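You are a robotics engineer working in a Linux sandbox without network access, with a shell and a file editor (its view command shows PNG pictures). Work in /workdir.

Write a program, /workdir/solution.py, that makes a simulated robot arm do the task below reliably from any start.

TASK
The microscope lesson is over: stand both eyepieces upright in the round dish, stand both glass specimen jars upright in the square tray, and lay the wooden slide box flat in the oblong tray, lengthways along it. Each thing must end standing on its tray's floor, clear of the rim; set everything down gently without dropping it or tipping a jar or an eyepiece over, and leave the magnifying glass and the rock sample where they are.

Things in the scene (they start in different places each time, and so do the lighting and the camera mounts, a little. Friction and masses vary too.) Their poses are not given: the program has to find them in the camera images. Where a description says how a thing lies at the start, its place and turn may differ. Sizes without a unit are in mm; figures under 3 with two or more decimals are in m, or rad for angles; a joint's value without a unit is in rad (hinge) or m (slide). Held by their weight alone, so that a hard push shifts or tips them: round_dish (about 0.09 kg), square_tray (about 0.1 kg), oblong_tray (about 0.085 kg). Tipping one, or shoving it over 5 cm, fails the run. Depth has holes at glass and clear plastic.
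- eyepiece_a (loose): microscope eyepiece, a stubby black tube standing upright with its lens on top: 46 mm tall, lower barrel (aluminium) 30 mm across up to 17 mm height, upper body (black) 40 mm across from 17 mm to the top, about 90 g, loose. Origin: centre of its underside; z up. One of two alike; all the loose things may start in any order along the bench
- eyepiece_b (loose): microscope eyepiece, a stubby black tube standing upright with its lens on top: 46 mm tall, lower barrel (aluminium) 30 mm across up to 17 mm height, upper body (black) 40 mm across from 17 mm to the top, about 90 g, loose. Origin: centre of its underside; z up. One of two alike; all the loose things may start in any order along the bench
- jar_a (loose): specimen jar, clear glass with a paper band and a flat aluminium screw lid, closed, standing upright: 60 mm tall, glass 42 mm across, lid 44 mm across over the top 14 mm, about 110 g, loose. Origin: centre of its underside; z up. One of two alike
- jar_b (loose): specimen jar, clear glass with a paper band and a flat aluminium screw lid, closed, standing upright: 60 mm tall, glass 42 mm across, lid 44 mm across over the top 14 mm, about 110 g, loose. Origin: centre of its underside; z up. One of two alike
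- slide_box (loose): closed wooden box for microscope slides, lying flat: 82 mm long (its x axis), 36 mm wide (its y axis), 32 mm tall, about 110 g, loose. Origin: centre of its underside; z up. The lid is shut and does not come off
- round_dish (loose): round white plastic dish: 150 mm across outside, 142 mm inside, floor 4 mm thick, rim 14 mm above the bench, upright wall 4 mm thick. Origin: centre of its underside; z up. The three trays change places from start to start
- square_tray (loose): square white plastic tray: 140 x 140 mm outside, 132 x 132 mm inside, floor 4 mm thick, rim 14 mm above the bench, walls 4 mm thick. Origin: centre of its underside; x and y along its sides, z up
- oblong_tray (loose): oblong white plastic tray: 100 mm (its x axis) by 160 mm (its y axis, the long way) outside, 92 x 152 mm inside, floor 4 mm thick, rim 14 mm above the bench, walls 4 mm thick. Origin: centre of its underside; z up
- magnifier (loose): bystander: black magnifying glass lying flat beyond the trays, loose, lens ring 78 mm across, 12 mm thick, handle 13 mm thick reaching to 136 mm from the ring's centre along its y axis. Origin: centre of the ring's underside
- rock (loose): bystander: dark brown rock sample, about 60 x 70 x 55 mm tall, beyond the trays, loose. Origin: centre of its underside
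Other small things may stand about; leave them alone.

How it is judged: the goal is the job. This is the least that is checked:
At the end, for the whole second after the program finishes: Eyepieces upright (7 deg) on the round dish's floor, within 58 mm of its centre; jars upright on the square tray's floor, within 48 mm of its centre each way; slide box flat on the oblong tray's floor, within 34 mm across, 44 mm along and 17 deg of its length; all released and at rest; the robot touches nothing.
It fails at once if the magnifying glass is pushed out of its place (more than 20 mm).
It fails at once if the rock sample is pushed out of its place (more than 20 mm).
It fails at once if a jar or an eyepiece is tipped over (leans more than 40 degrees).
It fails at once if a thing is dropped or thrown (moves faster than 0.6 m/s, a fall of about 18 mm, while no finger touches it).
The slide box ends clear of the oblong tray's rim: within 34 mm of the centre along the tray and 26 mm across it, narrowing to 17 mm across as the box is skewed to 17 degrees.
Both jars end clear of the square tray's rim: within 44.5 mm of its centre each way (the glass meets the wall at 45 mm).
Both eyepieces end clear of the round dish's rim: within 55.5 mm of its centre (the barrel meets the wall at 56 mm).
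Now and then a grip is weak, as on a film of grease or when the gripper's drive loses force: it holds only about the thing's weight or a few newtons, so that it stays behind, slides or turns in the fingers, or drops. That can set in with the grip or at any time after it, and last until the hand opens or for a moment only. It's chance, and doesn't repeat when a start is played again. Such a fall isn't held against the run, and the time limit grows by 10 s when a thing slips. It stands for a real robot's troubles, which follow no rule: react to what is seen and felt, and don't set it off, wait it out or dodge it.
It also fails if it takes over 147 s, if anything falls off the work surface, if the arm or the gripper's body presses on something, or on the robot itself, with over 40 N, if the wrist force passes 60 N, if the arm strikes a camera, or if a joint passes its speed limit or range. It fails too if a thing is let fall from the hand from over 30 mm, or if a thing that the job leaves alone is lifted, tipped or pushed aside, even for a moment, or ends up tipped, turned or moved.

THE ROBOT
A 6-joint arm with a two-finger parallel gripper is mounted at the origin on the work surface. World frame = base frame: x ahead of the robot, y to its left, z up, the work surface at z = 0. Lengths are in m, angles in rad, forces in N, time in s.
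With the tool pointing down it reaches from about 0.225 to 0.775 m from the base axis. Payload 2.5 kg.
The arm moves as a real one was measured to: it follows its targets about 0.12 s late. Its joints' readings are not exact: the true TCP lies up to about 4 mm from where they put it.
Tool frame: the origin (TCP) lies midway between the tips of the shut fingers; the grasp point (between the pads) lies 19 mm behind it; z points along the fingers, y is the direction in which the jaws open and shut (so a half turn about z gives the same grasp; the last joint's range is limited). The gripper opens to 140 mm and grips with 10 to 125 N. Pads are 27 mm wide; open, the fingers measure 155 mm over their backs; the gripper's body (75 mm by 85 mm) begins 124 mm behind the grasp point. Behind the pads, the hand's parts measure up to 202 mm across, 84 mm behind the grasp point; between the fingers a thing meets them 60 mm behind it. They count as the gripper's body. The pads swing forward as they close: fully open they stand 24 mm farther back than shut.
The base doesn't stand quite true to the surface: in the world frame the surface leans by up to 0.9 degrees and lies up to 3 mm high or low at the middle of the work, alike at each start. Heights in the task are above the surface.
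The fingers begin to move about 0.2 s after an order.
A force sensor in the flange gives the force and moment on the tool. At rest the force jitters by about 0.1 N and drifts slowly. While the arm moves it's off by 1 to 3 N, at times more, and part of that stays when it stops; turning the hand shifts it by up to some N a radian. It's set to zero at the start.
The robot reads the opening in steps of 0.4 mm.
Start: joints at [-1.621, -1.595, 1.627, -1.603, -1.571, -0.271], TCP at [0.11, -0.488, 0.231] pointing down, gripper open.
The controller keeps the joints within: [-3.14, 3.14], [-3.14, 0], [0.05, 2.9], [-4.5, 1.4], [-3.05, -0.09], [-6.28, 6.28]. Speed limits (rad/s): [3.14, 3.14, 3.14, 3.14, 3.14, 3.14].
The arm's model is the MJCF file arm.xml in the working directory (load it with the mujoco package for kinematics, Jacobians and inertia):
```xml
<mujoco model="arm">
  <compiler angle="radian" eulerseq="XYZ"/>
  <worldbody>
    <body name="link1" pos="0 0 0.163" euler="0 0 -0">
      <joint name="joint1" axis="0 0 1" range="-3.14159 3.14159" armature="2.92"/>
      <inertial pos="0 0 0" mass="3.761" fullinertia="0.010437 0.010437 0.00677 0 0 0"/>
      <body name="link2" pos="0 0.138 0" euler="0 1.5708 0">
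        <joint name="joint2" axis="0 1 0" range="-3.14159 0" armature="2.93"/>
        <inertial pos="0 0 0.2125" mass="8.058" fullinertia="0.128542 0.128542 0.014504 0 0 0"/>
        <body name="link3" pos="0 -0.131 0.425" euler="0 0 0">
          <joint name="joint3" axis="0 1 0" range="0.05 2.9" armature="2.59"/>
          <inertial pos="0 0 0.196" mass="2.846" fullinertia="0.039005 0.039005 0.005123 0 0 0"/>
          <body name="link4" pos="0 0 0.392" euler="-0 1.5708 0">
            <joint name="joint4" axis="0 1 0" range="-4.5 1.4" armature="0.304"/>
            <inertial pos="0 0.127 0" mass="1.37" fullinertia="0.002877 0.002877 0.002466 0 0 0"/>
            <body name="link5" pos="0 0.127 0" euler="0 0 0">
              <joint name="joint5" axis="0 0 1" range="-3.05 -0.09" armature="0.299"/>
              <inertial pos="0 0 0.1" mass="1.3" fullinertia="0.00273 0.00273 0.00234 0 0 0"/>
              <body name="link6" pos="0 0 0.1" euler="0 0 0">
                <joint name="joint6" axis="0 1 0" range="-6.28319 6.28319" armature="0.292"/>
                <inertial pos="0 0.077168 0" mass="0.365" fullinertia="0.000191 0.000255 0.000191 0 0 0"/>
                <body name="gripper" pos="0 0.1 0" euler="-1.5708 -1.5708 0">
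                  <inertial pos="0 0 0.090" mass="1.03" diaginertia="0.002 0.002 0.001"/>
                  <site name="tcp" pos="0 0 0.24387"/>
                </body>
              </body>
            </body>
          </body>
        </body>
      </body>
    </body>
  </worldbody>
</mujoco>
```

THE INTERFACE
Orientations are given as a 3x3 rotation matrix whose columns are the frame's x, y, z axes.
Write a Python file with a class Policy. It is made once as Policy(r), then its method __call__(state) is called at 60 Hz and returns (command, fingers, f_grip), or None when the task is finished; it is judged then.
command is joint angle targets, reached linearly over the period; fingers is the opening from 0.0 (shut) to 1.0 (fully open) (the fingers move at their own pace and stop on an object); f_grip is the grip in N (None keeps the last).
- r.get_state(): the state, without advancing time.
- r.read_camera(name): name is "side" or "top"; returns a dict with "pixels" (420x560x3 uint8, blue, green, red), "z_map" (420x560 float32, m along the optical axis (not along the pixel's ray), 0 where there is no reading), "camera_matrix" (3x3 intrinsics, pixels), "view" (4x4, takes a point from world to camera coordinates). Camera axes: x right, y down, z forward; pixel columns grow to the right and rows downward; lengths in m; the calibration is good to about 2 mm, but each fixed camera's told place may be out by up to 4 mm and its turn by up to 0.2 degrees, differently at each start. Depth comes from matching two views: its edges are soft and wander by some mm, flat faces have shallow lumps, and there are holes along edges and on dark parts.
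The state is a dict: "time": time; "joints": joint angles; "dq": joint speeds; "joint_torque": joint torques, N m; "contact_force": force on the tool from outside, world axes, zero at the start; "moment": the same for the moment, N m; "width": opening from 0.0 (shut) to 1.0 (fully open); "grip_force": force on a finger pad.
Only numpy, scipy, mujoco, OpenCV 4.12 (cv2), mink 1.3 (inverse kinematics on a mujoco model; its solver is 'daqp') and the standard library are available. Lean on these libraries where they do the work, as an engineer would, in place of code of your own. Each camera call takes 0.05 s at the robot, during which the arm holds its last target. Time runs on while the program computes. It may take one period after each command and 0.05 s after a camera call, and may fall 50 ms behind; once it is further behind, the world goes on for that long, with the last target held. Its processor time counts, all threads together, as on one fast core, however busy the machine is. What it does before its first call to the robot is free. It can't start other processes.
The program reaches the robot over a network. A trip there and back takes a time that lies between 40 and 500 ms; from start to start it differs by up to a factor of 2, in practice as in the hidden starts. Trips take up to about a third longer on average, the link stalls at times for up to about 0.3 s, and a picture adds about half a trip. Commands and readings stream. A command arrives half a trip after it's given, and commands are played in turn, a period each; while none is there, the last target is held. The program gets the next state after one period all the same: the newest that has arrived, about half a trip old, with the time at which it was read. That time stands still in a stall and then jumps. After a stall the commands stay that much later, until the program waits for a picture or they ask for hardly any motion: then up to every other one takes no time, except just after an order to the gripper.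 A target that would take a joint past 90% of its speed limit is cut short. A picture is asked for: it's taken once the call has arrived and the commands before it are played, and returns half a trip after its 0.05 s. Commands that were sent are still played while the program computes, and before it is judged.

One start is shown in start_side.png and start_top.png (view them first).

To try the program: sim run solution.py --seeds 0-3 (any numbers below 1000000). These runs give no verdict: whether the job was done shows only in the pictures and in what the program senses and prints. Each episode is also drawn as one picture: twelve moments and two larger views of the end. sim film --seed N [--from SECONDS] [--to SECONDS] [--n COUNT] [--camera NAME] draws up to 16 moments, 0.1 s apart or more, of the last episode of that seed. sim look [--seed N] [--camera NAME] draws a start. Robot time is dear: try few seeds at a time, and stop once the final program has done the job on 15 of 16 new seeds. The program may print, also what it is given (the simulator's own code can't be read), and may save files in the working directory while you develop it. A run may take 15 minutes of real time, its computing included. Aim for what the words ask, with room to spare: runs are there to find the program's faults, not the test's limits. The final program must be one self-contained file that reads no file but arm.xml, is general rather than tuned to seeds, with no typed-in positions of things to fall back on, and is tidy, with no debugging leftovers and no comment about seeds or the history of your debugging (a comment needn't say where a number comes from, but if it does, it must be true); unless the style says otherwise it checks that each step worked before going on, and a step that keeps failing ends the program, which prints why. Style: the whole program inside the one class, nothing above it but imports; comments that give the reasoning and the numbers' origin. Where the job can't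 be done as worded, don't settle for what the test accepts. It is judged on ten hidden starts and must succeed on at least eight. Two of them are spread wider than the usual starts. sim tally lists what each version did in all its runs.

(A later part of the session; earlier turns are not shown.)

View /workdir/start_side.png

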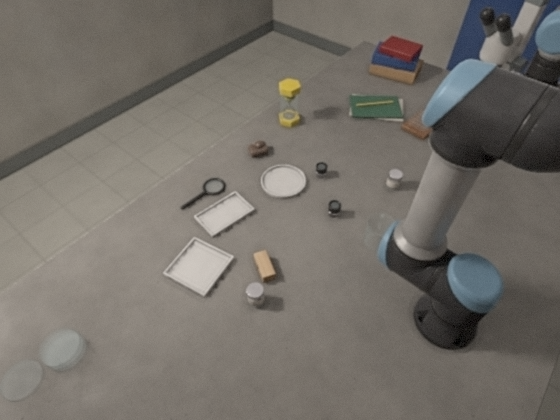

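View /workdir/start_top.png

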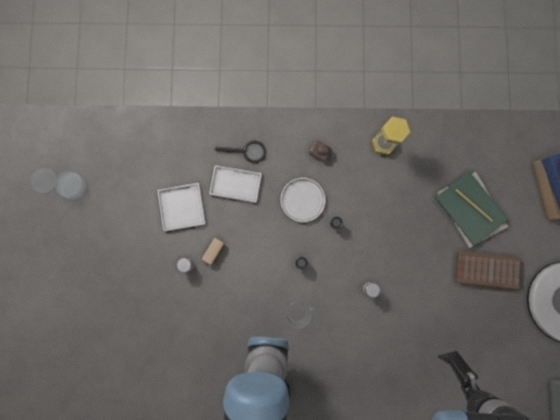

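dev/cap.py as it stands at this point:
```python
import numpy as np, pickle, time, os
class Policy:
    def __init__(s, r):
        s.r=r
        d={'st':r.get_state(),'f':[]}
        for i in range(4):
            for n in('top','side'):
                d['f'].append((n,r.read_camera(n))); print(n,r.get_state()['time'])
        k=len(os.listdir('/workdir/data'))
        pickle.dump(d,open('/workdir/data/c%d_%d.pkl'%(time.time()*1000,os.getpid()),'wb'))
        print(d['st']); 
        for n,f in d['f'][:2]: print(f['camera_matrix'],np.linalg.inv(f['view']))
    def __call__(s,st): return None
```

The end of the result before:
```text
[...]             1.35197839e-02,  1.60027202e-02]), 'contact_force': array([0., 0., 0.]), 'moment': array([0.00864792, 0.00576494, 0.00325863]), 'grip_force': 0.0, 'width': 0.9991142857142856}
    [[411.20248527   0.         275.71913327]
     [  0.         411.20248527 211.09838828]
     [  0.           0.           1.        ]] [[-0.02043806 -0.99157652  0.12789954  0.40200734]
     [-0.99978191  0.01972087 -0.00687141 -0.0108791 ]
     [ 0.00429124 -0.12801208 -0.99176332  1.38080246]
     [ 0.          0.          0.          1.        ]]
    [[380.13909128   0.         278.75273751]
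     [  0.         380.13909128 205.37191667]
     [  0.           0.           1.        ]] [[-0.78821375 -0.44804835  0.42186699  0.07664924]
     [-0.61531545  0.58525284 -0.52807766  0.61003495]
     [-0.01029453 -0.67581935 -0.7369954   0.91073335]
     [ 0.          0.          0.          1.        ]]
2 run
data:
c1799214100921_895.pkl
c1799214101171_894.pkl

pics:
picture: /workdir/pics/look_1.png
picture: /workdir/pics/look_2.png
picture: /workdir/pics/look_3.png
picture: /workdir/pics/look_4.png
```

```bash
cd /workdir; for s in 6 7 8 9 10 11 12 13; do sim look --seed $s --camera top >/dev/null; done; python -c "
import cv2,numpy as np
I=[cv2.imread(f'pics/look_{i}.png') for i in range(1,13)];print(I[0].shape)
cv2.imwrite('dev/m.png',np.vstack([np.hstack([cv2.resize(x,(560,420))[60:400] for x in I[k:k+3]]) for k in (0,3,6,9)]))
import pickle,glob
d=pickle.load(open(sorted(glob.glob('data/*'))[0],'rb'))
out=[]
for n,f in d['f'][:2]:
  K=f['camera_matrix'];T=np.linalg.inv(f['view']);z=f['z_map'];v,u=np.mgrid[:420,:560]
  P=np.stack([(u-K[0,2])/K[0,0]*z,(v-K[1,2])/K[1,1]*z,z],-1)@T[:3,:3].T+T[:3,3]
  h=cv2.applyColorMap(np.clip((P[...,2]+.01)/.08*255,0,255).astype('u1'),cv2.COLORMAP_TURBO);h[z==0]=0
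  out.append(np.hstack([cv2.resize(x[110:340,130:430],None,fx=3,fy=3,interpolation=0) for x in(f['pixels'],h)]))
cv2.imwrite('dev/d.png',np.vstack(out))
"
```

View /workdir/dev/m.png

View /workdir/dev/d.png

```text
(420, 560, 3)
```

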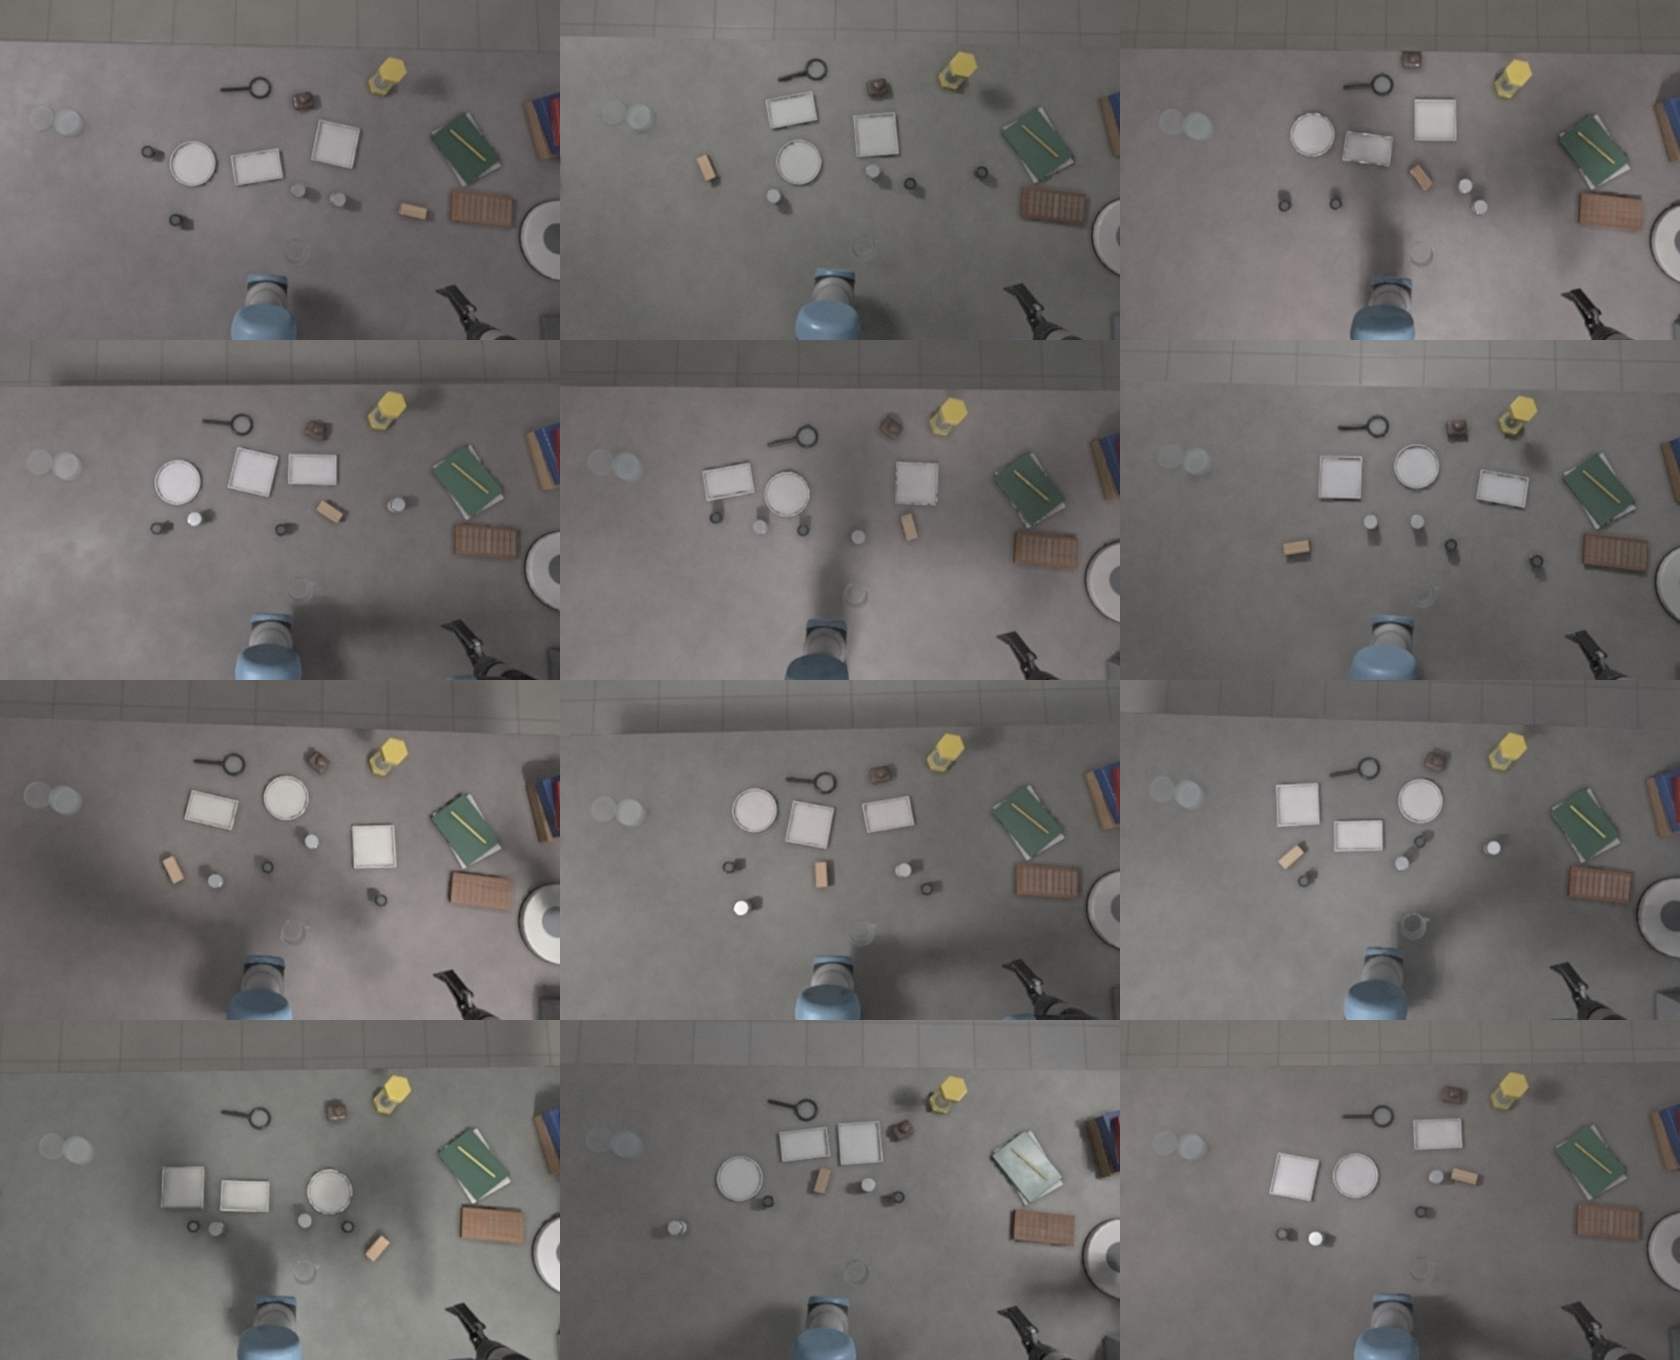

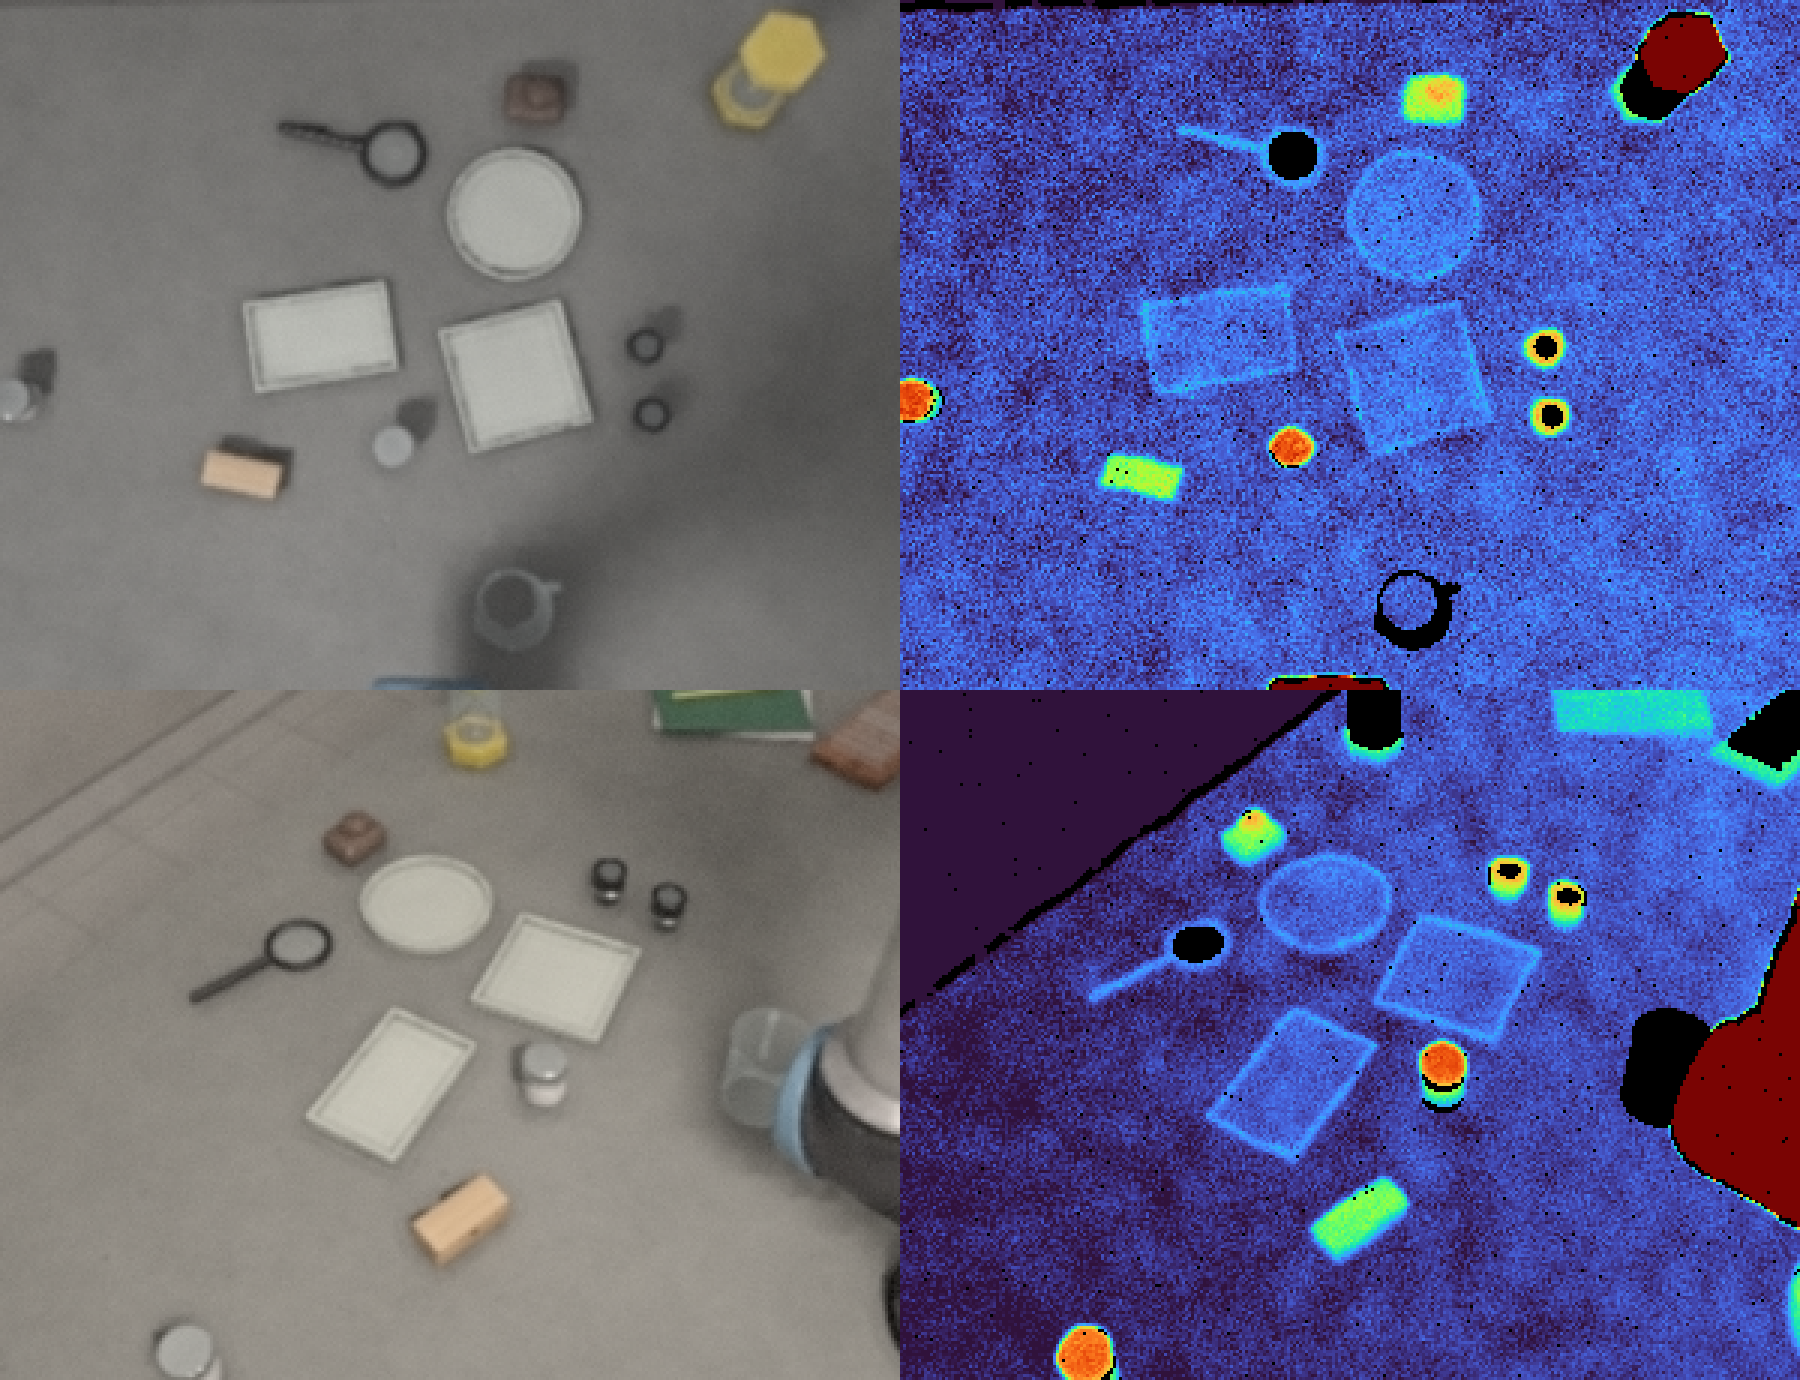

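```bash
cd /workdir; sed -i '/print(/d' dev/cap.py; sed -i "s/for n in('top','side'):/for n in('top','side'): d['f'].append((n,r.read_camera(n)))/; /print(f/d; /for n,f in d/d" dev/cap.py; cat dev/cap.py; mkdir -p cap; mv $(ls data/*|head -1) cap/x0.pkl; mv data/* cap/x1.pkl; for s in 2 4 6 8 11 12 13 14 15 16; do sim run dev/cap.py --seeds $s | head -1; mv data/* cap/s$s.pkl; done
cat > dev/a.py <<'E'
import pickle,glob,cv2,numpy as np
out=[]
for fn in sorted(glob.glob('cap/*')):
 d=pickle.load(open(fn,'rb'))
 for cam in('top','side'):
  F=[f for n,f in d['f'] if n==cam];f=F[0]
  Z=np.array([f['z_map'] for f in F]);ok=(Z>0)
  z=Z.sum(0)/np.maximum(ok.sum(0),1)
  K=f['camera_matrix'];T=np.linalg.inv(f['view']);v,u=np.mgrid[:420,:560]
  P=np.stack([(u-K[0,2])/K[0,0]*z,(v-K[1,2])/K[1,1]*z,z],-1)@T[:3,:3].T+T[:3,3]
  m=ok.all(0)&(abs(P[...,2])<.02)&(P[...,0]>.2)&(P[...,0]<.85)&(abs(P[...,1])<.55)
  for i in range(4):
    A=np.c_[P[m][:,:2]-[.5,0],np.ones(m.sum())];c=np.linalg.lstsq(A,P[m][:,2],rcond=None)[0]
    H=P[...,2]-(P[...,:2]-[.5,0])@c[:2]-c[2];s=H[m].std();m&=abs(H)<2.5*s
  print(fn,cam,np.round(c*1000,1),'res',round(s*1e3,2),'temporal',round(Z[:,m].std(0,ddof=1).mean()*1e3,2),T[:3,3].round(3))
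  if fn=='cap/s12.pkl':
    h=cv2.applyColorMap(np.clip((H+.005)/.07*255,0,255).astype('u1'),cv2.COLORMAP_TURBO);h[z==0]=0
    out.append(np.hstack([cv2.resize(x[110:340,100:400],None,fx=3,fy=3,interpolation=0) for x in(np.mean([f['pixels'] for f in F],0).astype('u1'),h)]))
cv2.imwrite('dev/d.png',np.vstack(out))
E
python dev/a.py
```

View /workdir/dev/d.png

```text
import numpy as np, pickle, time, os
class Policy:
    def __init__(s, r):
        s.r=r
        d={'st':r.get_state(),'f':[]}
        for i in range(4):
            for n in('top','side'): d['f'].append((n,r.read_camera(n)))
        k=len(os.listdir('/workdir/data'))
        pickle.dump(d,open('/workdir/data/c%d_%d.pkl'%(time.time()*1000,os.getpid()),'wb'))
    def __call__(s,st): return None
seed 2: ran (2.58 s)
seed 4: ran (2.48 s)
seed 6: ran (2.28 s)
seed 8: ran (2.27 s)
seed 11: ran (2.43 s)
seed 12: ran (2.34 s)
seed 13: ran (2.54 s)
seed 14: ran (2.52 s)
seed 15: ran (2.4 s)
seed 16: ran (2.33 s)
cap/s11.pkl top [-3.7 -6.4 -0. ] res 1.85 temporal 2.78 [ 0.41  -0.018  1.39 ]
cap/s11.pkl side [-2.3 -4.4 -1.9] res 1.27 temporal 2.05 [0.084 0.593 0.936]
cap/s12.pkl top [ 0.2 -4.  -1.5] res 1.8 temporal 2.71 [ 0.421 -0.002  1.372]
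cap/s12.pkl side [-1.1 -6.3  0.7] res 1.29 temporal 2.06 [0.061 0.612 0.927]
cap/s13.pkl top [ 4.4 -3.9 -0.1] res 1.82 temporal 2.74 [ 0.437 -0.014  1.385]
cap/s13.pkl side [-4.4 -5.5 -0.5] res 1.27 temporal 2.04 [0.065 0.601 0.925]
cap/s14.pkl top [-1.3 -6.7  1.1] res 1.84 temporal 2.73 [ 0.433 -0.012  1.377]
cap/s14.pkl side [-0.3 -6.8  0.8] res 1.19 temporal 1.99 [0.069 0.592 0.913]
cap/s15.pkl top [-3.  -4.3 -1.2] res 1.86 temporal 2.76 [ 0.408 -0.006  1.384]
cap/s15.pkl side [-2.7 -5.8 -3.6] res 1.22 temporal 2.05 [0.072 0.606 0.925]
cap/s16.pkl top [-1.5 -8.6 -3.2] res 1.83 temporal 2.76 [ 0.413 -0.031  1.381]
cap/s16.pkl side [ 1.  -5.8 -4.3] res 1.18 temporal 1.94 [0.095 0.585 0.898]
cap/s2.pkl top [ 0.7 -6.   3.7] res 1.83 temporal 2.75 [0.412 0.007 1.385]
cap/s2.pkl side [ 0.9 -5.  -1.1] res 1.27 temporal 2.05 [0.073 0.612 0.933]
cap/s4.pkl top [-0.9 -4.2 -3.4] res 1.88 temporal 2.76 [ 0.404 -0.023  1.383]
cap/s4.pkl side [-3.5 -4.5 -6.5] res 1.24 temporal 2.0 [0.092 0.583 0.925]
cap/s6.pkl top [-0.6 -7.1  2.6] res 1.76 temporal 2.71 [ 0.44  -0.025  1.372]
cap/s6.pkl side [ 1.2 -6.2 -1.4] res 1.22 temporal 1.98 [0.079 0.595 0.908]
cap/s8.pkl top [-1.4 -7.3 -2.7] res 1.82 temporal 2.73 [ 4.320e-01 -1.000e-03  1.375e+00]
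cap/s8.pkl side [-2.7 -8.2  0.3] res 1.2 temporal 2.02 [0.092 0.599 0.934]
cap/x0.pkl top [-3.4 -3.2 -2.5] res 1.81 temporal 2.75 [ 0.402 -0.011  1.381]
cap/x0.pkl side [-2.5 -7.4 -5.1] res 1.22 temporal 2.01 [0.077 0.61  0.911]
cap/x1.pkl top [-0.9 -4.  -1.5] res 1.79 temporal 2.68 [ 0.418 -0.021  1.358]
cap/x1.pkl side [-4.5 -3.8 -6.1] res 1.24 temporal 1.98 [0.077 0.595 0.896]
```

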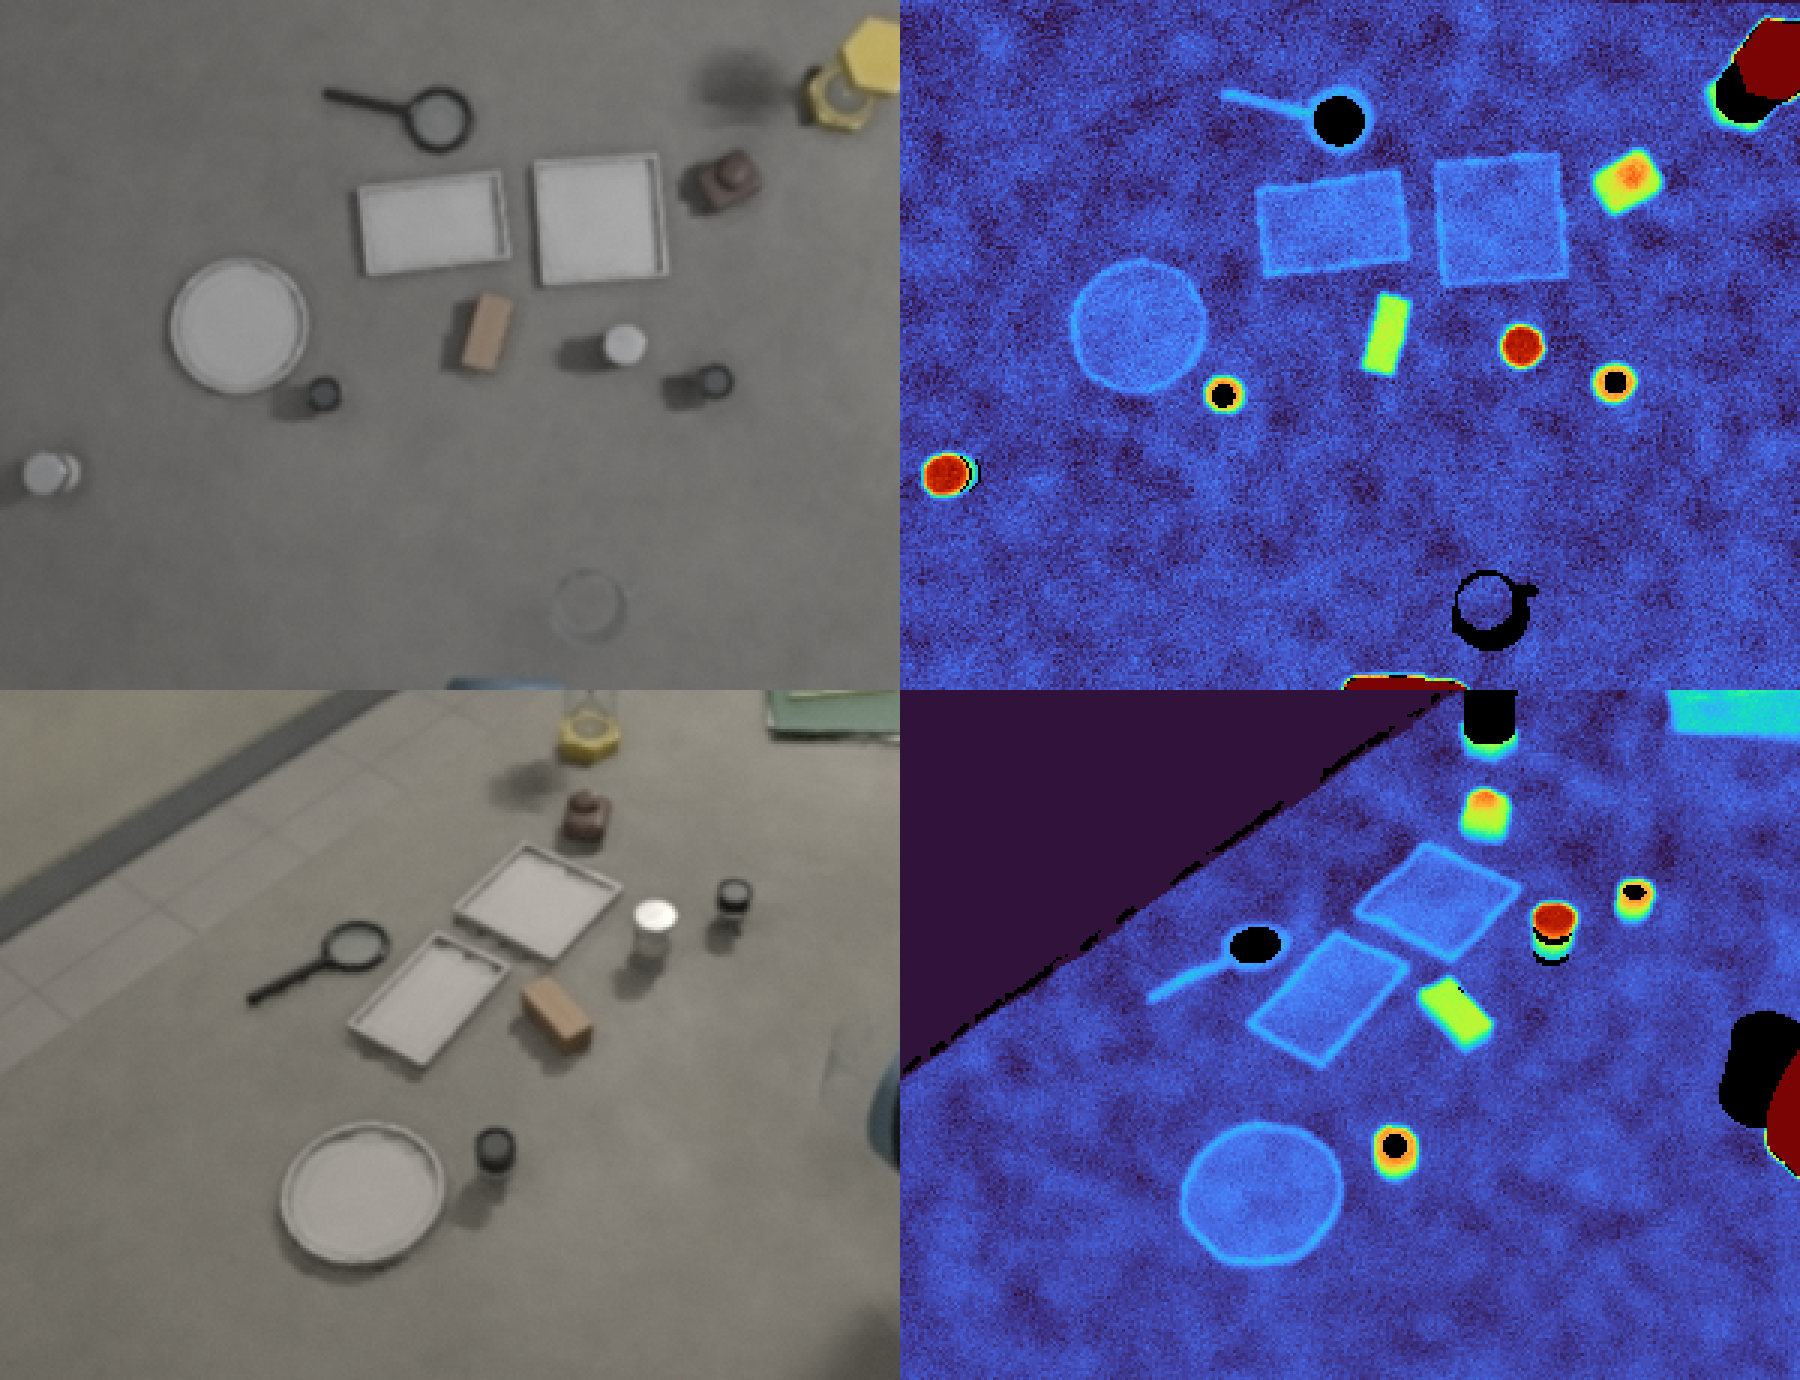

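```bash
cd /workdir; cat > solution.py <<'E'
from types import SimpleNamespace

import cv2
import mink
import mujoco
import numpy as np
from scipy import ndimage, optimize
from scipy.spatial.transform import Rotation


class Policy:
    """Look, move one thing to its tray, withdraw, and look again until all is in place.

    Every look rebuilds the whole scene, so it both checks the last move and finds whatever
    slipped out of the hand. The job is one generator that yields a command each period.
    Lengths are in m; heights are above the bench; "yaw" is the heading of the tool's x axis,
    which runs across the pads, so that the jaws shut at right angles to it.
    """

    DT = 1 / 60

    # Sizes from the task. "tip" is the height of the fingertips above the thing's underside in
    # the grasp: it keeps them over the 10 mm that a rim stands above its floor, and puts the
    # pads on the eyepiece's black body and on the jar's lid.
    KINDS = {
        "eyepiece": SimpleNamespace(count=2, tray="round dish", length=0.040, width=0.040, height=0.046, tip=0.018),
        "jar": SimpleNamespace(count=2, tray="square tray", length=0.044, width=0.044, height=0.060, tip=0.028),
        "slide box": SimpleNamespace(count=1, tray="oblong tray", length=0.082, width=0.036, height=0.032, tip=0.013),
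    }
    # Half sizes to the middle of the wall, the long way first.
    TRAYS = {"round dish": (0.073, 0.073), "square tray": (0.068, 0.068), "oblong tray": (0.078, 0.048)}
    FLOOR, RIM = 0.004, 0.014

    STROKE = 0.140
    GRIP = 20.0          # N: some twenty times a thing's weight
    TRAVEL = 0.22        # the empty hand travels above the tallest clutter on the bench
    REACH = (0.225, 0.775)
    TIME_LIMIT = 147.0
    TRIES = 4            # failures in a row before the program gives up

    # Bench maps cover all that the arm reaches in front of it, a cell to about a pixel.
    CELL = 0.003
    MAP_X = np.arange(0.12, 0.90, CELL)
    MAP_Y = np.arange(-0.72, 0.72, CELL)

    def __init__(self, r):
        self.robot = r
        self.arm = mink.Configuration(mujoco.MjModel.from_xml_path("arm.xml"))
        self.tcp_task = mink.FrameTask("tcp", "site", position_cost=1.0, orientation_cost=0.3)
        self.limits = [mink.ConfigurationLimit(self.arm.model)]
        self.probe = mink.Configuration(self.arm.model)
        self.tray_filters = {name: self.rim_filters(name) for name in self.TRAYS}
        self.state = r.get_state()
        self.arm.update(self.state["joints"])
        frame = self.arm.get_transform_frame_to_world("tcp", "site")
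        x_axis = frame.rotation().as_matrix()[:, 0]
        self.position = frame.translation().copy()
        self.yaw = np.arctan2(x_axis[1], x_axis[0])
        # The start pose hides the work from neither camera, so the arm goes back there to look.
        self.park = (self.position.copy(), self.yaw)
        self.opening = self.STROKE
        self.bench = None
        self.shift = np.zeros(2)
        self.job = self.run()

    def __call__(self, state):
        self.state = state
        return next(self.job, None)

    # ------------------------------------------------------------------ seeing

    def capture(self, camera, count):
        """Average some frames (one frame's depth noise, 3 mm, nearly hides the rims) and level them."""
        frames = [self.robot.read_camera(camera) for _ in range(count)]
        depths = np.array([f["z_map"] for f in frames])
        readings = (depths > 0).sum(0)
        depth = depths.sum(0) / np.maximum(readings, 1)
        hole = readings * 2 < count
        matrix, view = frames[0]["camera_matrix"], frames[0]["view"]
        pose = np.linalg.inv(view)
        rows, cols = np.indices(depth.shape)
        rays = np.dstack([cols, rows, np.ones_like(rows)]) @ (pose[:3, :3] @ np.linalg.inv(matrix)).T
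        points = pose[:3, 3] + rays * depth[..., None]

        sample = points[::4, ::4][~hole[::4, ::4]]
        sample = sample[(abs(sample[:, 0] - 0.5) < 0.3) & (abs(sample[:, 1]) < 0.55)]
        basis = np.c_[sample[:, :2], np.ones(len(sample))]
        plane = np.zeros(3)
        for band in (0.02, 0.008, 0.004, 0.004):
            near = abs(sample[:, 2] - basis @ plane) < band
            plane = np.linalg.lstsq(basis[near], sample[near, 2], rcond=None)[0]
        height = np.where(hole, 0.0, points[..., 2] - points[..., :2] @ plane[:2] - plane[2])
        colour = np.mean([f["pixels"] for f in frames], axis=0, dtype=np.float32)
        return SimpleNamespace(matrix=matrix, view=view, origin=pose[:3, 3], rays=rays, depth=depth,
                               points=points, hole=hole, plane=plane, height=height, colour=colour)

    @staticmethod
    def cast(shot, pixels, height):
        """Where the pixels' rays cross a level: sharper than their own noisy depth."""
        normal = np.r_[-shot.plane[:2], 1.0]
        rays = shot.rays[pixels]
        along = (shot.plane[2] + height - shot.origin @ normal) / (rays @ normal)
        return shot.origin[:2] + rays[:, :2] * along[:, None]

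    @staticmethod
    def project(shot, xy, height):
        """Column, row and depth at which a camera sees points at a height above the bench."""
        z = xy @ shot.plane[:2] + shot.plane[2] + height
        local = np.concatenate([xy, z[..., None]], axis=-1) @ shot.view[:3, :3].T + shot.view[:3, 3]
        image = local @ shot.matrix.T
        return image[..., 0] / image[..., 2], image[..., 1] / image[..., 2], image[..., 2]

    @staticmethod
    def turn(angle):
        return np.array([[np.cos(angle), -np.sin(angle)], [np.sin(angle), np.cos(angle)]])

    @staticmethod
    def wrap(angle, period=np.pi):
        return (angle + period / 2) % period - period / 2

    def outline(self, name, grow=0.0):
        """Points round a tray's wall in its own frame, moved outwards by grow."""
        a, b = np.add(self.TRAYS[name], grow)
        if name == "round dish":
            angles = np.linspace(0, 2 * np.pi, 160, endpoint=False)
            return a * np.c_[np.cos(angles), np.sin(angles)]
        s, one = np.linspace(-1, 1, 40), np.ones(40)
        return np.vstack([np.c_[s, one], np.c_[s, -one], np.c_[one, s], np.c_[-one, s]]) * (a, b)

    def rim_filters(self, name):
        """For each turn, a kernel giving the rim's mean height over the ground 10 mm to either side."""
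        span = {"round dish": 1, "square tray": 90, "oblong tray": 180}[name]
        half = int(0.115 / self.CELL)
        filters = []
        for angle in np.radians(np.arange(0, span, 4)):
            kernel = np.zeros((2 * half + 1, 2 * half + 1), np.float32)
            for grow, weight in ((0.0, 1.0), (0.010, -0.5), (-0.010, -0.5)):
                cells = np.rint(self.outline(name, grow) @ self.turn(angle).T / self.CELL).astype(int) + half
                np.add.at(kernel, tuple(cells.T), weight / len(cells))
            filters.append((angle, kernel))
        return filters

    def rim_map(self, shot):
        """Heights seen from straight above, with all that is taller than a rim blanked out."""
        tall = ndimage.binary_dilation(shot.height > self.RIM + 0.006, iterations=2)
        low = np.where(tall, self.FLOOR, np.clip(shot.height, -self.FLOOR, self.RIM)).astype(np.float32)
        grid = np.dstack(np.meshgrid(self.MAP_X, self.MAP_Y, indexing="ij"))
        cols, rows, _ = self.project(shot, grid, self.RIM - 0.002)
        flat = cv2.remap(low, cols.astype(np.float32), rows.astype(np.float32), cv2.INTER_LINEAR)
        return cv2.GaussianBlur(flat, (0, 0), 0.7)

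    def fit_tray(self, name, rims, guess):
        """Refine a tray's (x, y, turn); also return how far its rim stands out."""
        rings = np.array([self.outline(name, grow) for grow in (0.0, 0.010, -0.010)])
        corner = (self.MAP_X[0], self.MAP_Y[0])

        def misfit(pose):
            cells = (rings @ self.turn(pose[2]).T + pose[:2] - corner) / self.CELL
            on, outside, inside = ndimage.map_coordinates(rims, np.moveaxis(cells, -1, 0), order=1).mean(1)
            return (outside + inside) / 2 - on

        simplex = guess + np.vstack([np.zeros(3), np.diag([0.004, 0.004, 0.04])])
        best = optimize.minimize(misfit, guess, method="Nelder-Mead",
                                 options={"initial_simplex": simplex, "xatol": 5e-4, "fatol": 1e-5, "maxfev": 120})
        return best.x, -best.fun

    def find_trays(self, shot, known):
        rims = self.rim_map(shot)
        trays = {}
        for name in self.TRAYS:
            strength = 0.0
            if name in known:
                pose, strength = self.fit_tray(name, rims, known[name].pose)
            if name not in known or strength < 0.75 * known[name].strength:
                peaks = []
                for angle, kernel in self.tray_filters[name]:
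                    _, peak, _, (j, i) = cv2.minMaxLoc(cv2.filter2D(rims, -1, kernel, borderType=cv2.BORDER_CONSTANT))
                    peaks.append((peak, self.MAP_X[i], self.MAP_Y[j], angle))
                pose, strength = self.fit_tray(name, rims, np.array(max(peaks)[1:]))
            if strength > 0.002:
                trays[name] = SimpleNamespace(name=name, pose=pose, strength=strength)
        return trays

    def find_things(self, shot):
        """Tell the things apart by the height and the size of their top faces."""
        things = []
        smooth = cv2.medianBlur(shot.height.astype(np.float32), 3)
        for name, kind in self.KINDS.items():
            # Cutting 12 mm under the top parts a thing from its lower neighbours and from its own sides.
            upper = (shot.height > kind.height - 0.012) & ~shot.hole
            labels, _ = ndimage.label(upper | shot.hole)
            for index, window in enumerate(ndimage.find_objects(labels), 1):
                blob = labels[window] == index
                solid = blob & upper[window]
                if not 25 < solid.sum() < 600:
                    continue
                rows, cols = np.nonzero(blob)
                pixels = (rows + window[0].start, cols + window[1].start)
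                top = np.percentile(smooth[window][solid], 75)
                xy = self.cast(shot, pixels, top)
                centre = xy.mean(0)
                spread, axes = np.linalg.eigh(np.cov(xy.T))
                width, length = np.sqrt(spread * (12 if name == "slide box" else 16))
                colour = shot.colour[window][solid].mean(0)
                things.append(SimpleNamespace(name=name, kind=kind, xy=centre, top=top, width=width, length=length,
                    holes=1 - solid.sum() / blob.sum(), colour=colour, yaw=np.arctan2(axes[1, 1], axes[0, 1])))
        return things
    def run(self):
        yield
E
cat > dev/p.py <<'E'
import pickle,glob,cv2,numpy as np,sys,time
sys.path.insert(0,'.')
from solution import Policy
np.set_printoptions(precision=1,suppress=True,linewidth=150)
class R:
    def __init__(s,fn): s.d=pickle.load(open(fn,'rb')); s.i={'top':0,'side':0}
    def get_state(s): return s.d['st']
    def read_camera(s,n):
        F=[f for m,f in s.d['f'] if m==n]; s.i[n]+=1; return F[s.i[n]%len(F)]
if __name__=='__main__':
  for fn in sorted(glob.glob('cap/*')):
    p=Policy(R(fn));t=time.time();top=p.capture('top',4);t1=time.time();tr=p.find_trays(top,{});t2=time.time();th=p.find_things(top);t3=time.time()
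    side=p.capture('side',2);rm=p.rim_map(side)
    print(fn,round(t1-t,2),round(t2-t1,2),round(t3-t2,2))
    for n,x in tr.items():
        ps,s=p.fit_tray(n,rm,x.pose)
        print('  ',n,x.pose*[1e3,1e3,57.3],round(x.strength*1e3,1),'side',(ps-x.pose)*[1e3,1e3,57.3],round(s*1e3,1))
    for x in th:
        if abs(x.top-x.kind.height)<.012 and x.length<.1 and np.hypot(*x.xy)<.85: print('     ',x.name,x.xy*1e3,np.array([x.top,x.length,x.width,x.holes/10])*1e3,x.colour)
E
python dev/p.py
```

```text
cap/s11.pkl 0.03 0.45 0.01
   round dish [ 509.6 -188.2    0. ] 4.2 side [ 8.4  0.9 -2.9] 4.4
   square tray [528.9 305.7  89. ] 4.5 side [8.7 1.2 0.4] 7.0
   oblong tray [496.7  96.2  88.7] 4.4 side [ 9.4  0.8 -1.1] 6.4
      eyepiece [ 776.9 -217.1] [44.7 58.8 41.9  0. ] [79.6 85.7 96.9]
      eyepiece [395.2 262.9] [39.6 38.6 36.2 48.5] [54.6 55.8 55.5]
      eyepiece [ 392.4 -240.7] [39.9 39.1 34.1 49.5] [56.  57.1 56.7]
      jar [ 414.5 -101.3] [60.3 43.4 39.8  2.3] [149.  149.8 150.6]
      jar [389.1 185.3] [59.2 43.5 38.6  1.6] [115.2 116.  116.7]
      slide box [ 772.6 -213.8] [40.7 67.6 51.   0. ] [82.9 88.6 98.4]
      slide box [395.7 262. ] [38.5 38.1 34.8 38.5] [55.3 56.6 56.4]
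      slide box [ 392.  -241.4] [37.2 38.6 33.3 38.6] [57.3 58.6 58.3]
      slide box [ 323.5 -334.6] [32.  82.3 36.   0. ] [136.  158.3 183.6]
cap/s12.pkl 0.03 0.44 0.01
   round dish [552.9 292.2   0.4] 3.8 side [ 1.2 -0.   1.5] 5.3
   square tray [ 676.4 -108.2    4.5] 4.5 side [ 1.4  0.7 -0.1] 5.5
   oblong tray [669.7  79.8  97.8] 4.8 side [ 3.2 -0.2  0.4] 6.3
      eyepiece [ 717.6 -248.2] [44.6 58.9 38.2  0. ] [67.4 71.3 80. ]
      eyepiece [ 491.7 -229.3] [43.2 42.3 38.1 37.8] [61.7 61.7 61.6]
      eyepiece [477.9 192.2] [40.9 39.1 34.5 49.5] [55.6 55.4 55.1]
      jar [ 530.1 -127.3] [59.9 41.8 40.1  0. ] [150.7 149.4 149.3]
      jar [390.6 477.9] [59.9 45.4 39.8  2.8] [127.9 126.8 126.7]
      slide box [ 714.3 -246.5] [40.5 67.  49.8  0. ] [67.3 70.9 78.6]
      slide box [543.3  17.6] [31.4 83.2 33.4  0. ] [104.  117.6 131.9]
      slide box [ 492.2 -229.1] [42.5 41.4 36.2 30.4] [65.1 65.4 65.4]
      slide box [477.8 191.9] [38.9 36.9 34.3 39.7] [60.3 60.4 60.3]
cap/s13.pkl 0.01 0.44 0.01
   round dish [567.9 119.5   0.3] 4.2 side [-7.5 -3.   2.2] 5.5
   square tray [567.3 324.9  79.1] 4.9 side [-8.9 -4.3  0.2] 6.6
   oblong tray [ 706.6 -158.8   90.8] 4.8 side [-9.5 -2.3  1.7] 5.4
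      eyepiece [444.3 -95.8] [40.6 36.4 33.8 50.5] [64.1 64.1 64.9]
      eyepiece [376.8 353.4] [41.5 41.6 38.9 38. ] [83.4 83.1 84.7]
      jar [ 557.3 -146.7] [61.3 42.9 37.6  2.5] [145.3 143.  143. ]
      jar [364.6 240.6] [60.4 42.1 39.9  3.9] [222.6 219.9 219.5]
      slide box [ 559.4 -240.3] [31.8 78.6 33.7  0. ] [111.5 127.5 145.2]
      slide box [444.1 -95.8] [39.5 35.2 34.6 38.3] [67.2 67.3 68.6]
      slide box [377.1 352.6] [40.9 40.8 37.5 30.1] [82.4 82.3 84.1]
cap/s14.pkl 0.03 0.44 0.01
   round dish [657.9 170.1   0.3] 4.1 side [3.4 0.3 1.2] 5.7
   square tray [ 676.5 -174.    77.6] 4.7 side [ 1.2 -0.3 -1.3] 5.4
   oblong tray [506.3  51.   97.9] 4.5 side [ 3.5  0.2 -0.4] 6.0
      eyepiece [ 807.7 -199.7] [45.7 50.1 43.7  0. ] [71.6 75.3 84.6]
      eyepiece [ 542.2 -113. ] [41.7 38.  36.3 43.6] [56.7 55.9 57.5]
      eyepiece [ 513.9 -232.4] [41.9 41.5 33.7 44.1] [55.3 54.5 56. ]
      jar [399.  172.3] [60.5 42.6 39.   2.3] [112.6 109.4 110.2]
      jar [ 365.5 -415.7] [60.  46.9 39.3  4.9] [110.6 107.4 108.1]
      slide box [ 806.6 -194.1] [41.6 64.5 52.3  0. ] [69.1 72.2 80.8]
      slide box [ 542.7 -112.4] [41.  37.3 36.3 33.3] [62.6 61.9 63.9]
      slide box [ 513.7 -232.3] [41.4 39.7 33.4 34.6] [58.1 57.4 59.2]
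      slide box [323.1 304.6] [31.3 81.3 37.   0. ] [ 94.1 107.6 121.8]
cap/s15.pkl 0.02 0.43 0.01
   round dish [626.7  22.6   0.9] 4.0 side [-1.5  0.   1.6] 5.5
   square tray [ 680.4 -197.3    8.6] 4.9 side [-2.   1.1  0.3] 5.5
   oblong tray [521.1 192.2  83.1] 4.6 side [-0.9 -1.   0.2] 6.5
      eyepiece [ 816.1 -158. ] [44.1 45.4 42.5  0. ] [79.1 83.1 91.5]
      eyepiece [ 530.1 -362.9] [40.4 41.4 37.5 40.2] [74.3 74.5 75.2]
      eyepiece [429.3 -30.8] [39.1 36.8 34.5 51.6] [66.7 66.9 67.4]
      jar [483.6 -92. ] [59.  42.5 37.   0. ] [163.6 161.6 165.4]
      jar [390. 203.] [60.8 43.5 37.8  1.6] [143.1 141.3 144.8]
      slide box [ 815.7 -151.5] [39.3 62.  51.6  0. ] [77.9 81.5 89.1]
      slide box [ 530.3 -362.9] [39.8 40.8 35.9 31.9] [74.7 75.  75.6]
      slide box [429.2 -30.4] [37.3 35.6 34.  41.2] [68.2 68.4 69. ]
      slide box [ 400.  -637.4] [20.2 83.7 24.8 63.1] [ 87.7  99.6 121. ]
      slide box [366.7 455.1] [32.1 80.  37.7  0. ] [ 97.7 111.7 125.1]
cap/s16.pkl 0.02 0.41 0.01
   round dish [533.7 239.7   1.1] 4.4 side [ 8.5  0.1 -0.9] 5.9
   square tray [665.7 -46.5   6.8] 4.4 side [ 9.5  0.5 -0.1] 6.0
   oblong tray [ 498.5 -155.7  104.1] 4.5 side [ 8.4 -0.3 -0.3] 5.6
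      eyepiece [ 794.9 -190.2] [45.7 49.1 41.9  0. ] [63.5 67.4 76.1]
      eyepiece [ 480.  -451.3] [41.6 40.8 38.3 41. ] [73.8 73.7 74.7]
      eyepiece [455.9  30.2] [39.5 36.4 35.3 47.9] [53.3 53.2 53.7]
      jar [ 400.3 -166. ] [60.4 44.  39.8  3.7] [158.4 155.3 157.3]
      jar [393.9 211.3] [60.6 43.6 39.5  1.5] [116.  113.9 115.5]
      slide box [ 790.7 -185.8] [40.4 65.5 51.1  0. ] [64.1 67.7 75.5]
      slide box [559.5 413.8] [31.5 82.2 36.9  0. ] [ 94.7 109.9 123.4]
      slide box [ 479.5 -450.9] [40.8 40.1 37.4 32. ] [75.2 75.3 76.6]
      slide box [455.8  30.5] [38.1 36.2 34.2 37.2] [56.9 57.  57.8]
cap/s2.pkl 0.02 0.41 0.01
   round dish [538.5 246.3   1. ] 4.4 side [0.7 3.7 1.2] 5.8
   square tray [ 610.  -230.8   77.9] 4.9 side [1.9 4.  0.5] 5.6
   oblong tray [528.9  32.8  99.7] 4.3 side [2.2 3.4 0.8] 6.3
      eyepiece [ 754.5 -120.8] [43.9 51.6 38.6  0. ] [64.3 68.2 78.1]
      eyepiece [570.  388.9] [41.5 42.5 36.8 41.7] [69.5 68.4 70.5]
      eyepiece [351.  288.9] [41.4 37.3 34.4 46.5] [61.3 60.3 61.8]
      jar [ 450.5 -101. ] [59.9 43.3 38.1  1.6] [122.1 119.2 120.7]
      jar [ 425.  -230.6] [59.  41.9 36.4  2.6] [129.  126.  127.2]
      slide box [ 749.9 -118.1] [39.4 62.9 51.9  0. ] [66.6 69.8 78.8]
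      slide box [570.3 389.1] [40.  41.7 36.5 32.4] [73.6 72.4 74.9]
      slide box [ 388.4 -480.3] [31.4 78.9 34.1  0. ] [102.8 119.1 137.7]
      slide box [351. 289.] [40.3 37.3 33.3 35.9] [62.6 61.6 63.5]
cap/s4.pkl 0.02 0.4 0.01
   round dish [641.5 275.4   1.9] 4.5 side [-0.7 -2.   2.2] 5.9
   square tray [ 696.7 -139.6   90.5] 4.7 side [ 2.3 -5.7  0.7] 5.8
   oblong tray [595.4  87.7  83.6] 4.7 side [ 0.7 -5.3  0.2] 6.7
      eyepiece [409.4 184.7] [41.  39.  35.6 46.1] [64.6 64.4 65.6]
      eyepiece [400.6 350.8] [42.6 43.  35.7 38.9] [67.3 67.  68.6]
      jar [ 471.9 -232.9] [59.6 42.5 39.2  0.8] [161.6 158.5 163.4]
      jar [ 403.8 -279.4] [60.7 44.7 39.6  1.5] [152.7 149.8 154.7]
      slide box [497.4 -93.9] [30.7 79.  35.6  0. ] [ 99.1 114.3 133.5]
      slide box [ 402.3 -655.4] [20.6 82.8 66.8 72.5] [ 77.8  90.1 113.3]
      slide box [409.1 184.6] [40.4 38.5 34.7 35.6] [69.5 69.2 71.1]
      slide box [400.5 350.9] [41.5 42.1 34.6 30.6] [73.6 73.3 75.5]
cap/s6.pkl 0.02 0.41 0.01
   round dish [573.6 132.2   0.7] 4.1 side [ 5.   3.  -2.8] 5.7
   square tray [ 614.5 -298.7   87.7] 5.0 side [ 3.1  1.8 -0.1] 5.0
   oblong tray [614.2 327.6 101.6] 5.1 side [ 5.   3.3 -0.8] 6.9
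      eyepiece [ 797.  -216.9] [44.5 48.6 37.9  0. ] [66.4 70.4 79. ]
      eyepiece [492.9 354.8] [41.6 39.9 37.5 40.2] [67.7 67.3 68.9]
      eyepiece [454.9  74.1] [35.7 34.  33.7 57. ] [69.8 69.2 70.7]
      jar [464.1 210.6] [59.1 43.1 36.6  0.8] [145.5 143.6 145.3]
      jar [ 436.7 -102. ] [58.8 39.1 38.5  0. ] [124.5 122.6 123.9]
      slide box [ 794.  -211.6] [39.7 63.4 50.6  0. ] [68.  71.7 79.9]
      slide box [492.3 354.5] [41.  40.2 35.2 31.9] [73.3 73.  75. ]
      slide box [ 470.7 -268.5] [31.3 77.5 36.2  0. ] [108.8 121.8 137.4]
      slide box [454.9  74.5] [32.6 34.7 34.1 41.5] [75.4 75.  77. ]
cap/s8.pkl 0.02 0.41 0.01
   round dish [691.5 -69.8   0.6] 4.1 side [-0.7  1.2 -0.5] 5.1
   square tray [ 534.8 -366.8    3. ] 5.0 side [-0.8  1.8  0.7] 5.0
   oblong tray [643.5 179.7  77.8] 5.0 side [-1.3 -0.9  0.3] 6.0
      eyepiece [ 813.6 -178.2] [44.  47.6 36.6  0. ] [77.2 82.3 93.9]
      eyepiece [455.9 -13. ] [41.4 39.4 36.1 43.8] [61.2 61.3 62.8]
      eyepiece [ 357.9 -380.9] [41.6 37.6 35.5 50. ] [75.6 75.6 77.4]
      jar [ 543.2 -151.4] [59.3 42.4 37.8  0. ] [172.  171.3 170.3]
      jar [410.  152.4] [60.5 43.  38.3  1.6] [151.4 150.5 149.7]
      slide box [ 811.2 -173.6] [38.8 61.7 51.4  0. ] [77.  81.6 92.5]
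      slide box [439.9 290.8] [31.5 79.4 36.4  0. ] [131.7 149.7 172.1]
      slide box [456.2 -12.9] [41.1 37.7 35.  35.1] [64.1 64.2 66.1]
      slide box [ 358.3 -381.3] [40.1 38.4 34.4 37.9] [78.2 78.3 80.5]
cap/x0.pkl 0.02 0.41 0.01
   round dish [ 679.1 -107.9    0.9] 4.3 side [ 8.6 -8.   4.6] 5.2
   square tray [ 496.  -103.    14.4] 4.3 side [ 7.4 -8.2 -0.9] 5.9
   oblong tray [544.8 113.2  98. ] 4.9 side [ 6.8 -9.3 -0.6] 6.6
      eyepiece [ 809.1 -136.1] [44.1 54.7 38.5  0. ] [68.8 74.1 84.7]
      eyepiece [ 522.9 -244.5] [43.1 41.8 33.9 44.1] [61.  61.5 61.7]
      eyepiece [ 448.1 -246.6] [42.2 38.9 35.7 43.1] [58.5 58.9 59.1]
      eyepiece [419.8  32.7] [57.7 43.  42.1  2.2] [151.5 152.5 151.3]
      jar [478.8 439.3] [60.  45.9 41.4  4.2] [136.4 137.3 136.2]
      jar [419.8  32.8] [57.9 40.2 36.7  0.9] [153.8 154.7 153.4]
      slide box [ 805.6 -132.9] [40.3 63.7 52.   0. ] [71.2 76.1 85.6]
      slide box [ 523.1 -244.6] [41.7 41.1 33.8 33.6] [64.  64.7 65. ]
      slide box [ 448.4 -246.7] [40.3 38.7 35.2 32.8] [61.3 61.9 62.1]
      slide box [394.  197.3] [32.1 81.1 34.7  0. ] [144.4 167.  188.3]
cap/x1.pkl 0.01 0.41 0.01
   round dish [601.4 341.   -0.4] 4.7 side [-4.4 -0.7  1.5] 6.0
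   square tray [ 645.3 -129.2    4.9] 4.8 side [-5.  -0.3  0.2] 6.1
   oblong tray [617.6  84.   96.6] 4.7 side [-4.3 -2.2  0.4] 6.5
      eyepiece [ 795.4 -181.8] [46.1 46.6 40.6  0. ] [65.1 69.8 79.5]
      eyepiece [482.  -30.5] [39.9 38.1 32.2 52.7] [64.3 64.9 65.8]
      eyepiece [406.4 194.5] [39.6 37.9 33.7 52.5] [66.6 67.1 68. ]
      jar [461.2 427.8] [60.  49.2 38.9  6.6] [227.6 226.9 229.1]
      jar [ 356.2 -307.4] [60.8 43.9 39.8  4.3] [181.1 180.1 183.5]
      slide box [ 793.4 -174.8] [40.7 63.3 52.4  0. ] [68.6 73.1 82.2]
      slide box [501.4  69.5] [32.4 78.3 35.1  0. ] [116.  132.5 155.2]
      slide box [481.9 -30.9] [39.3 36.9 32.8 41. ] [70.1 70.9 72. ]
      slide box [406.3 195.3] [37.3 37.3 34.  39.7] [71.7 72.4 73.6]
```

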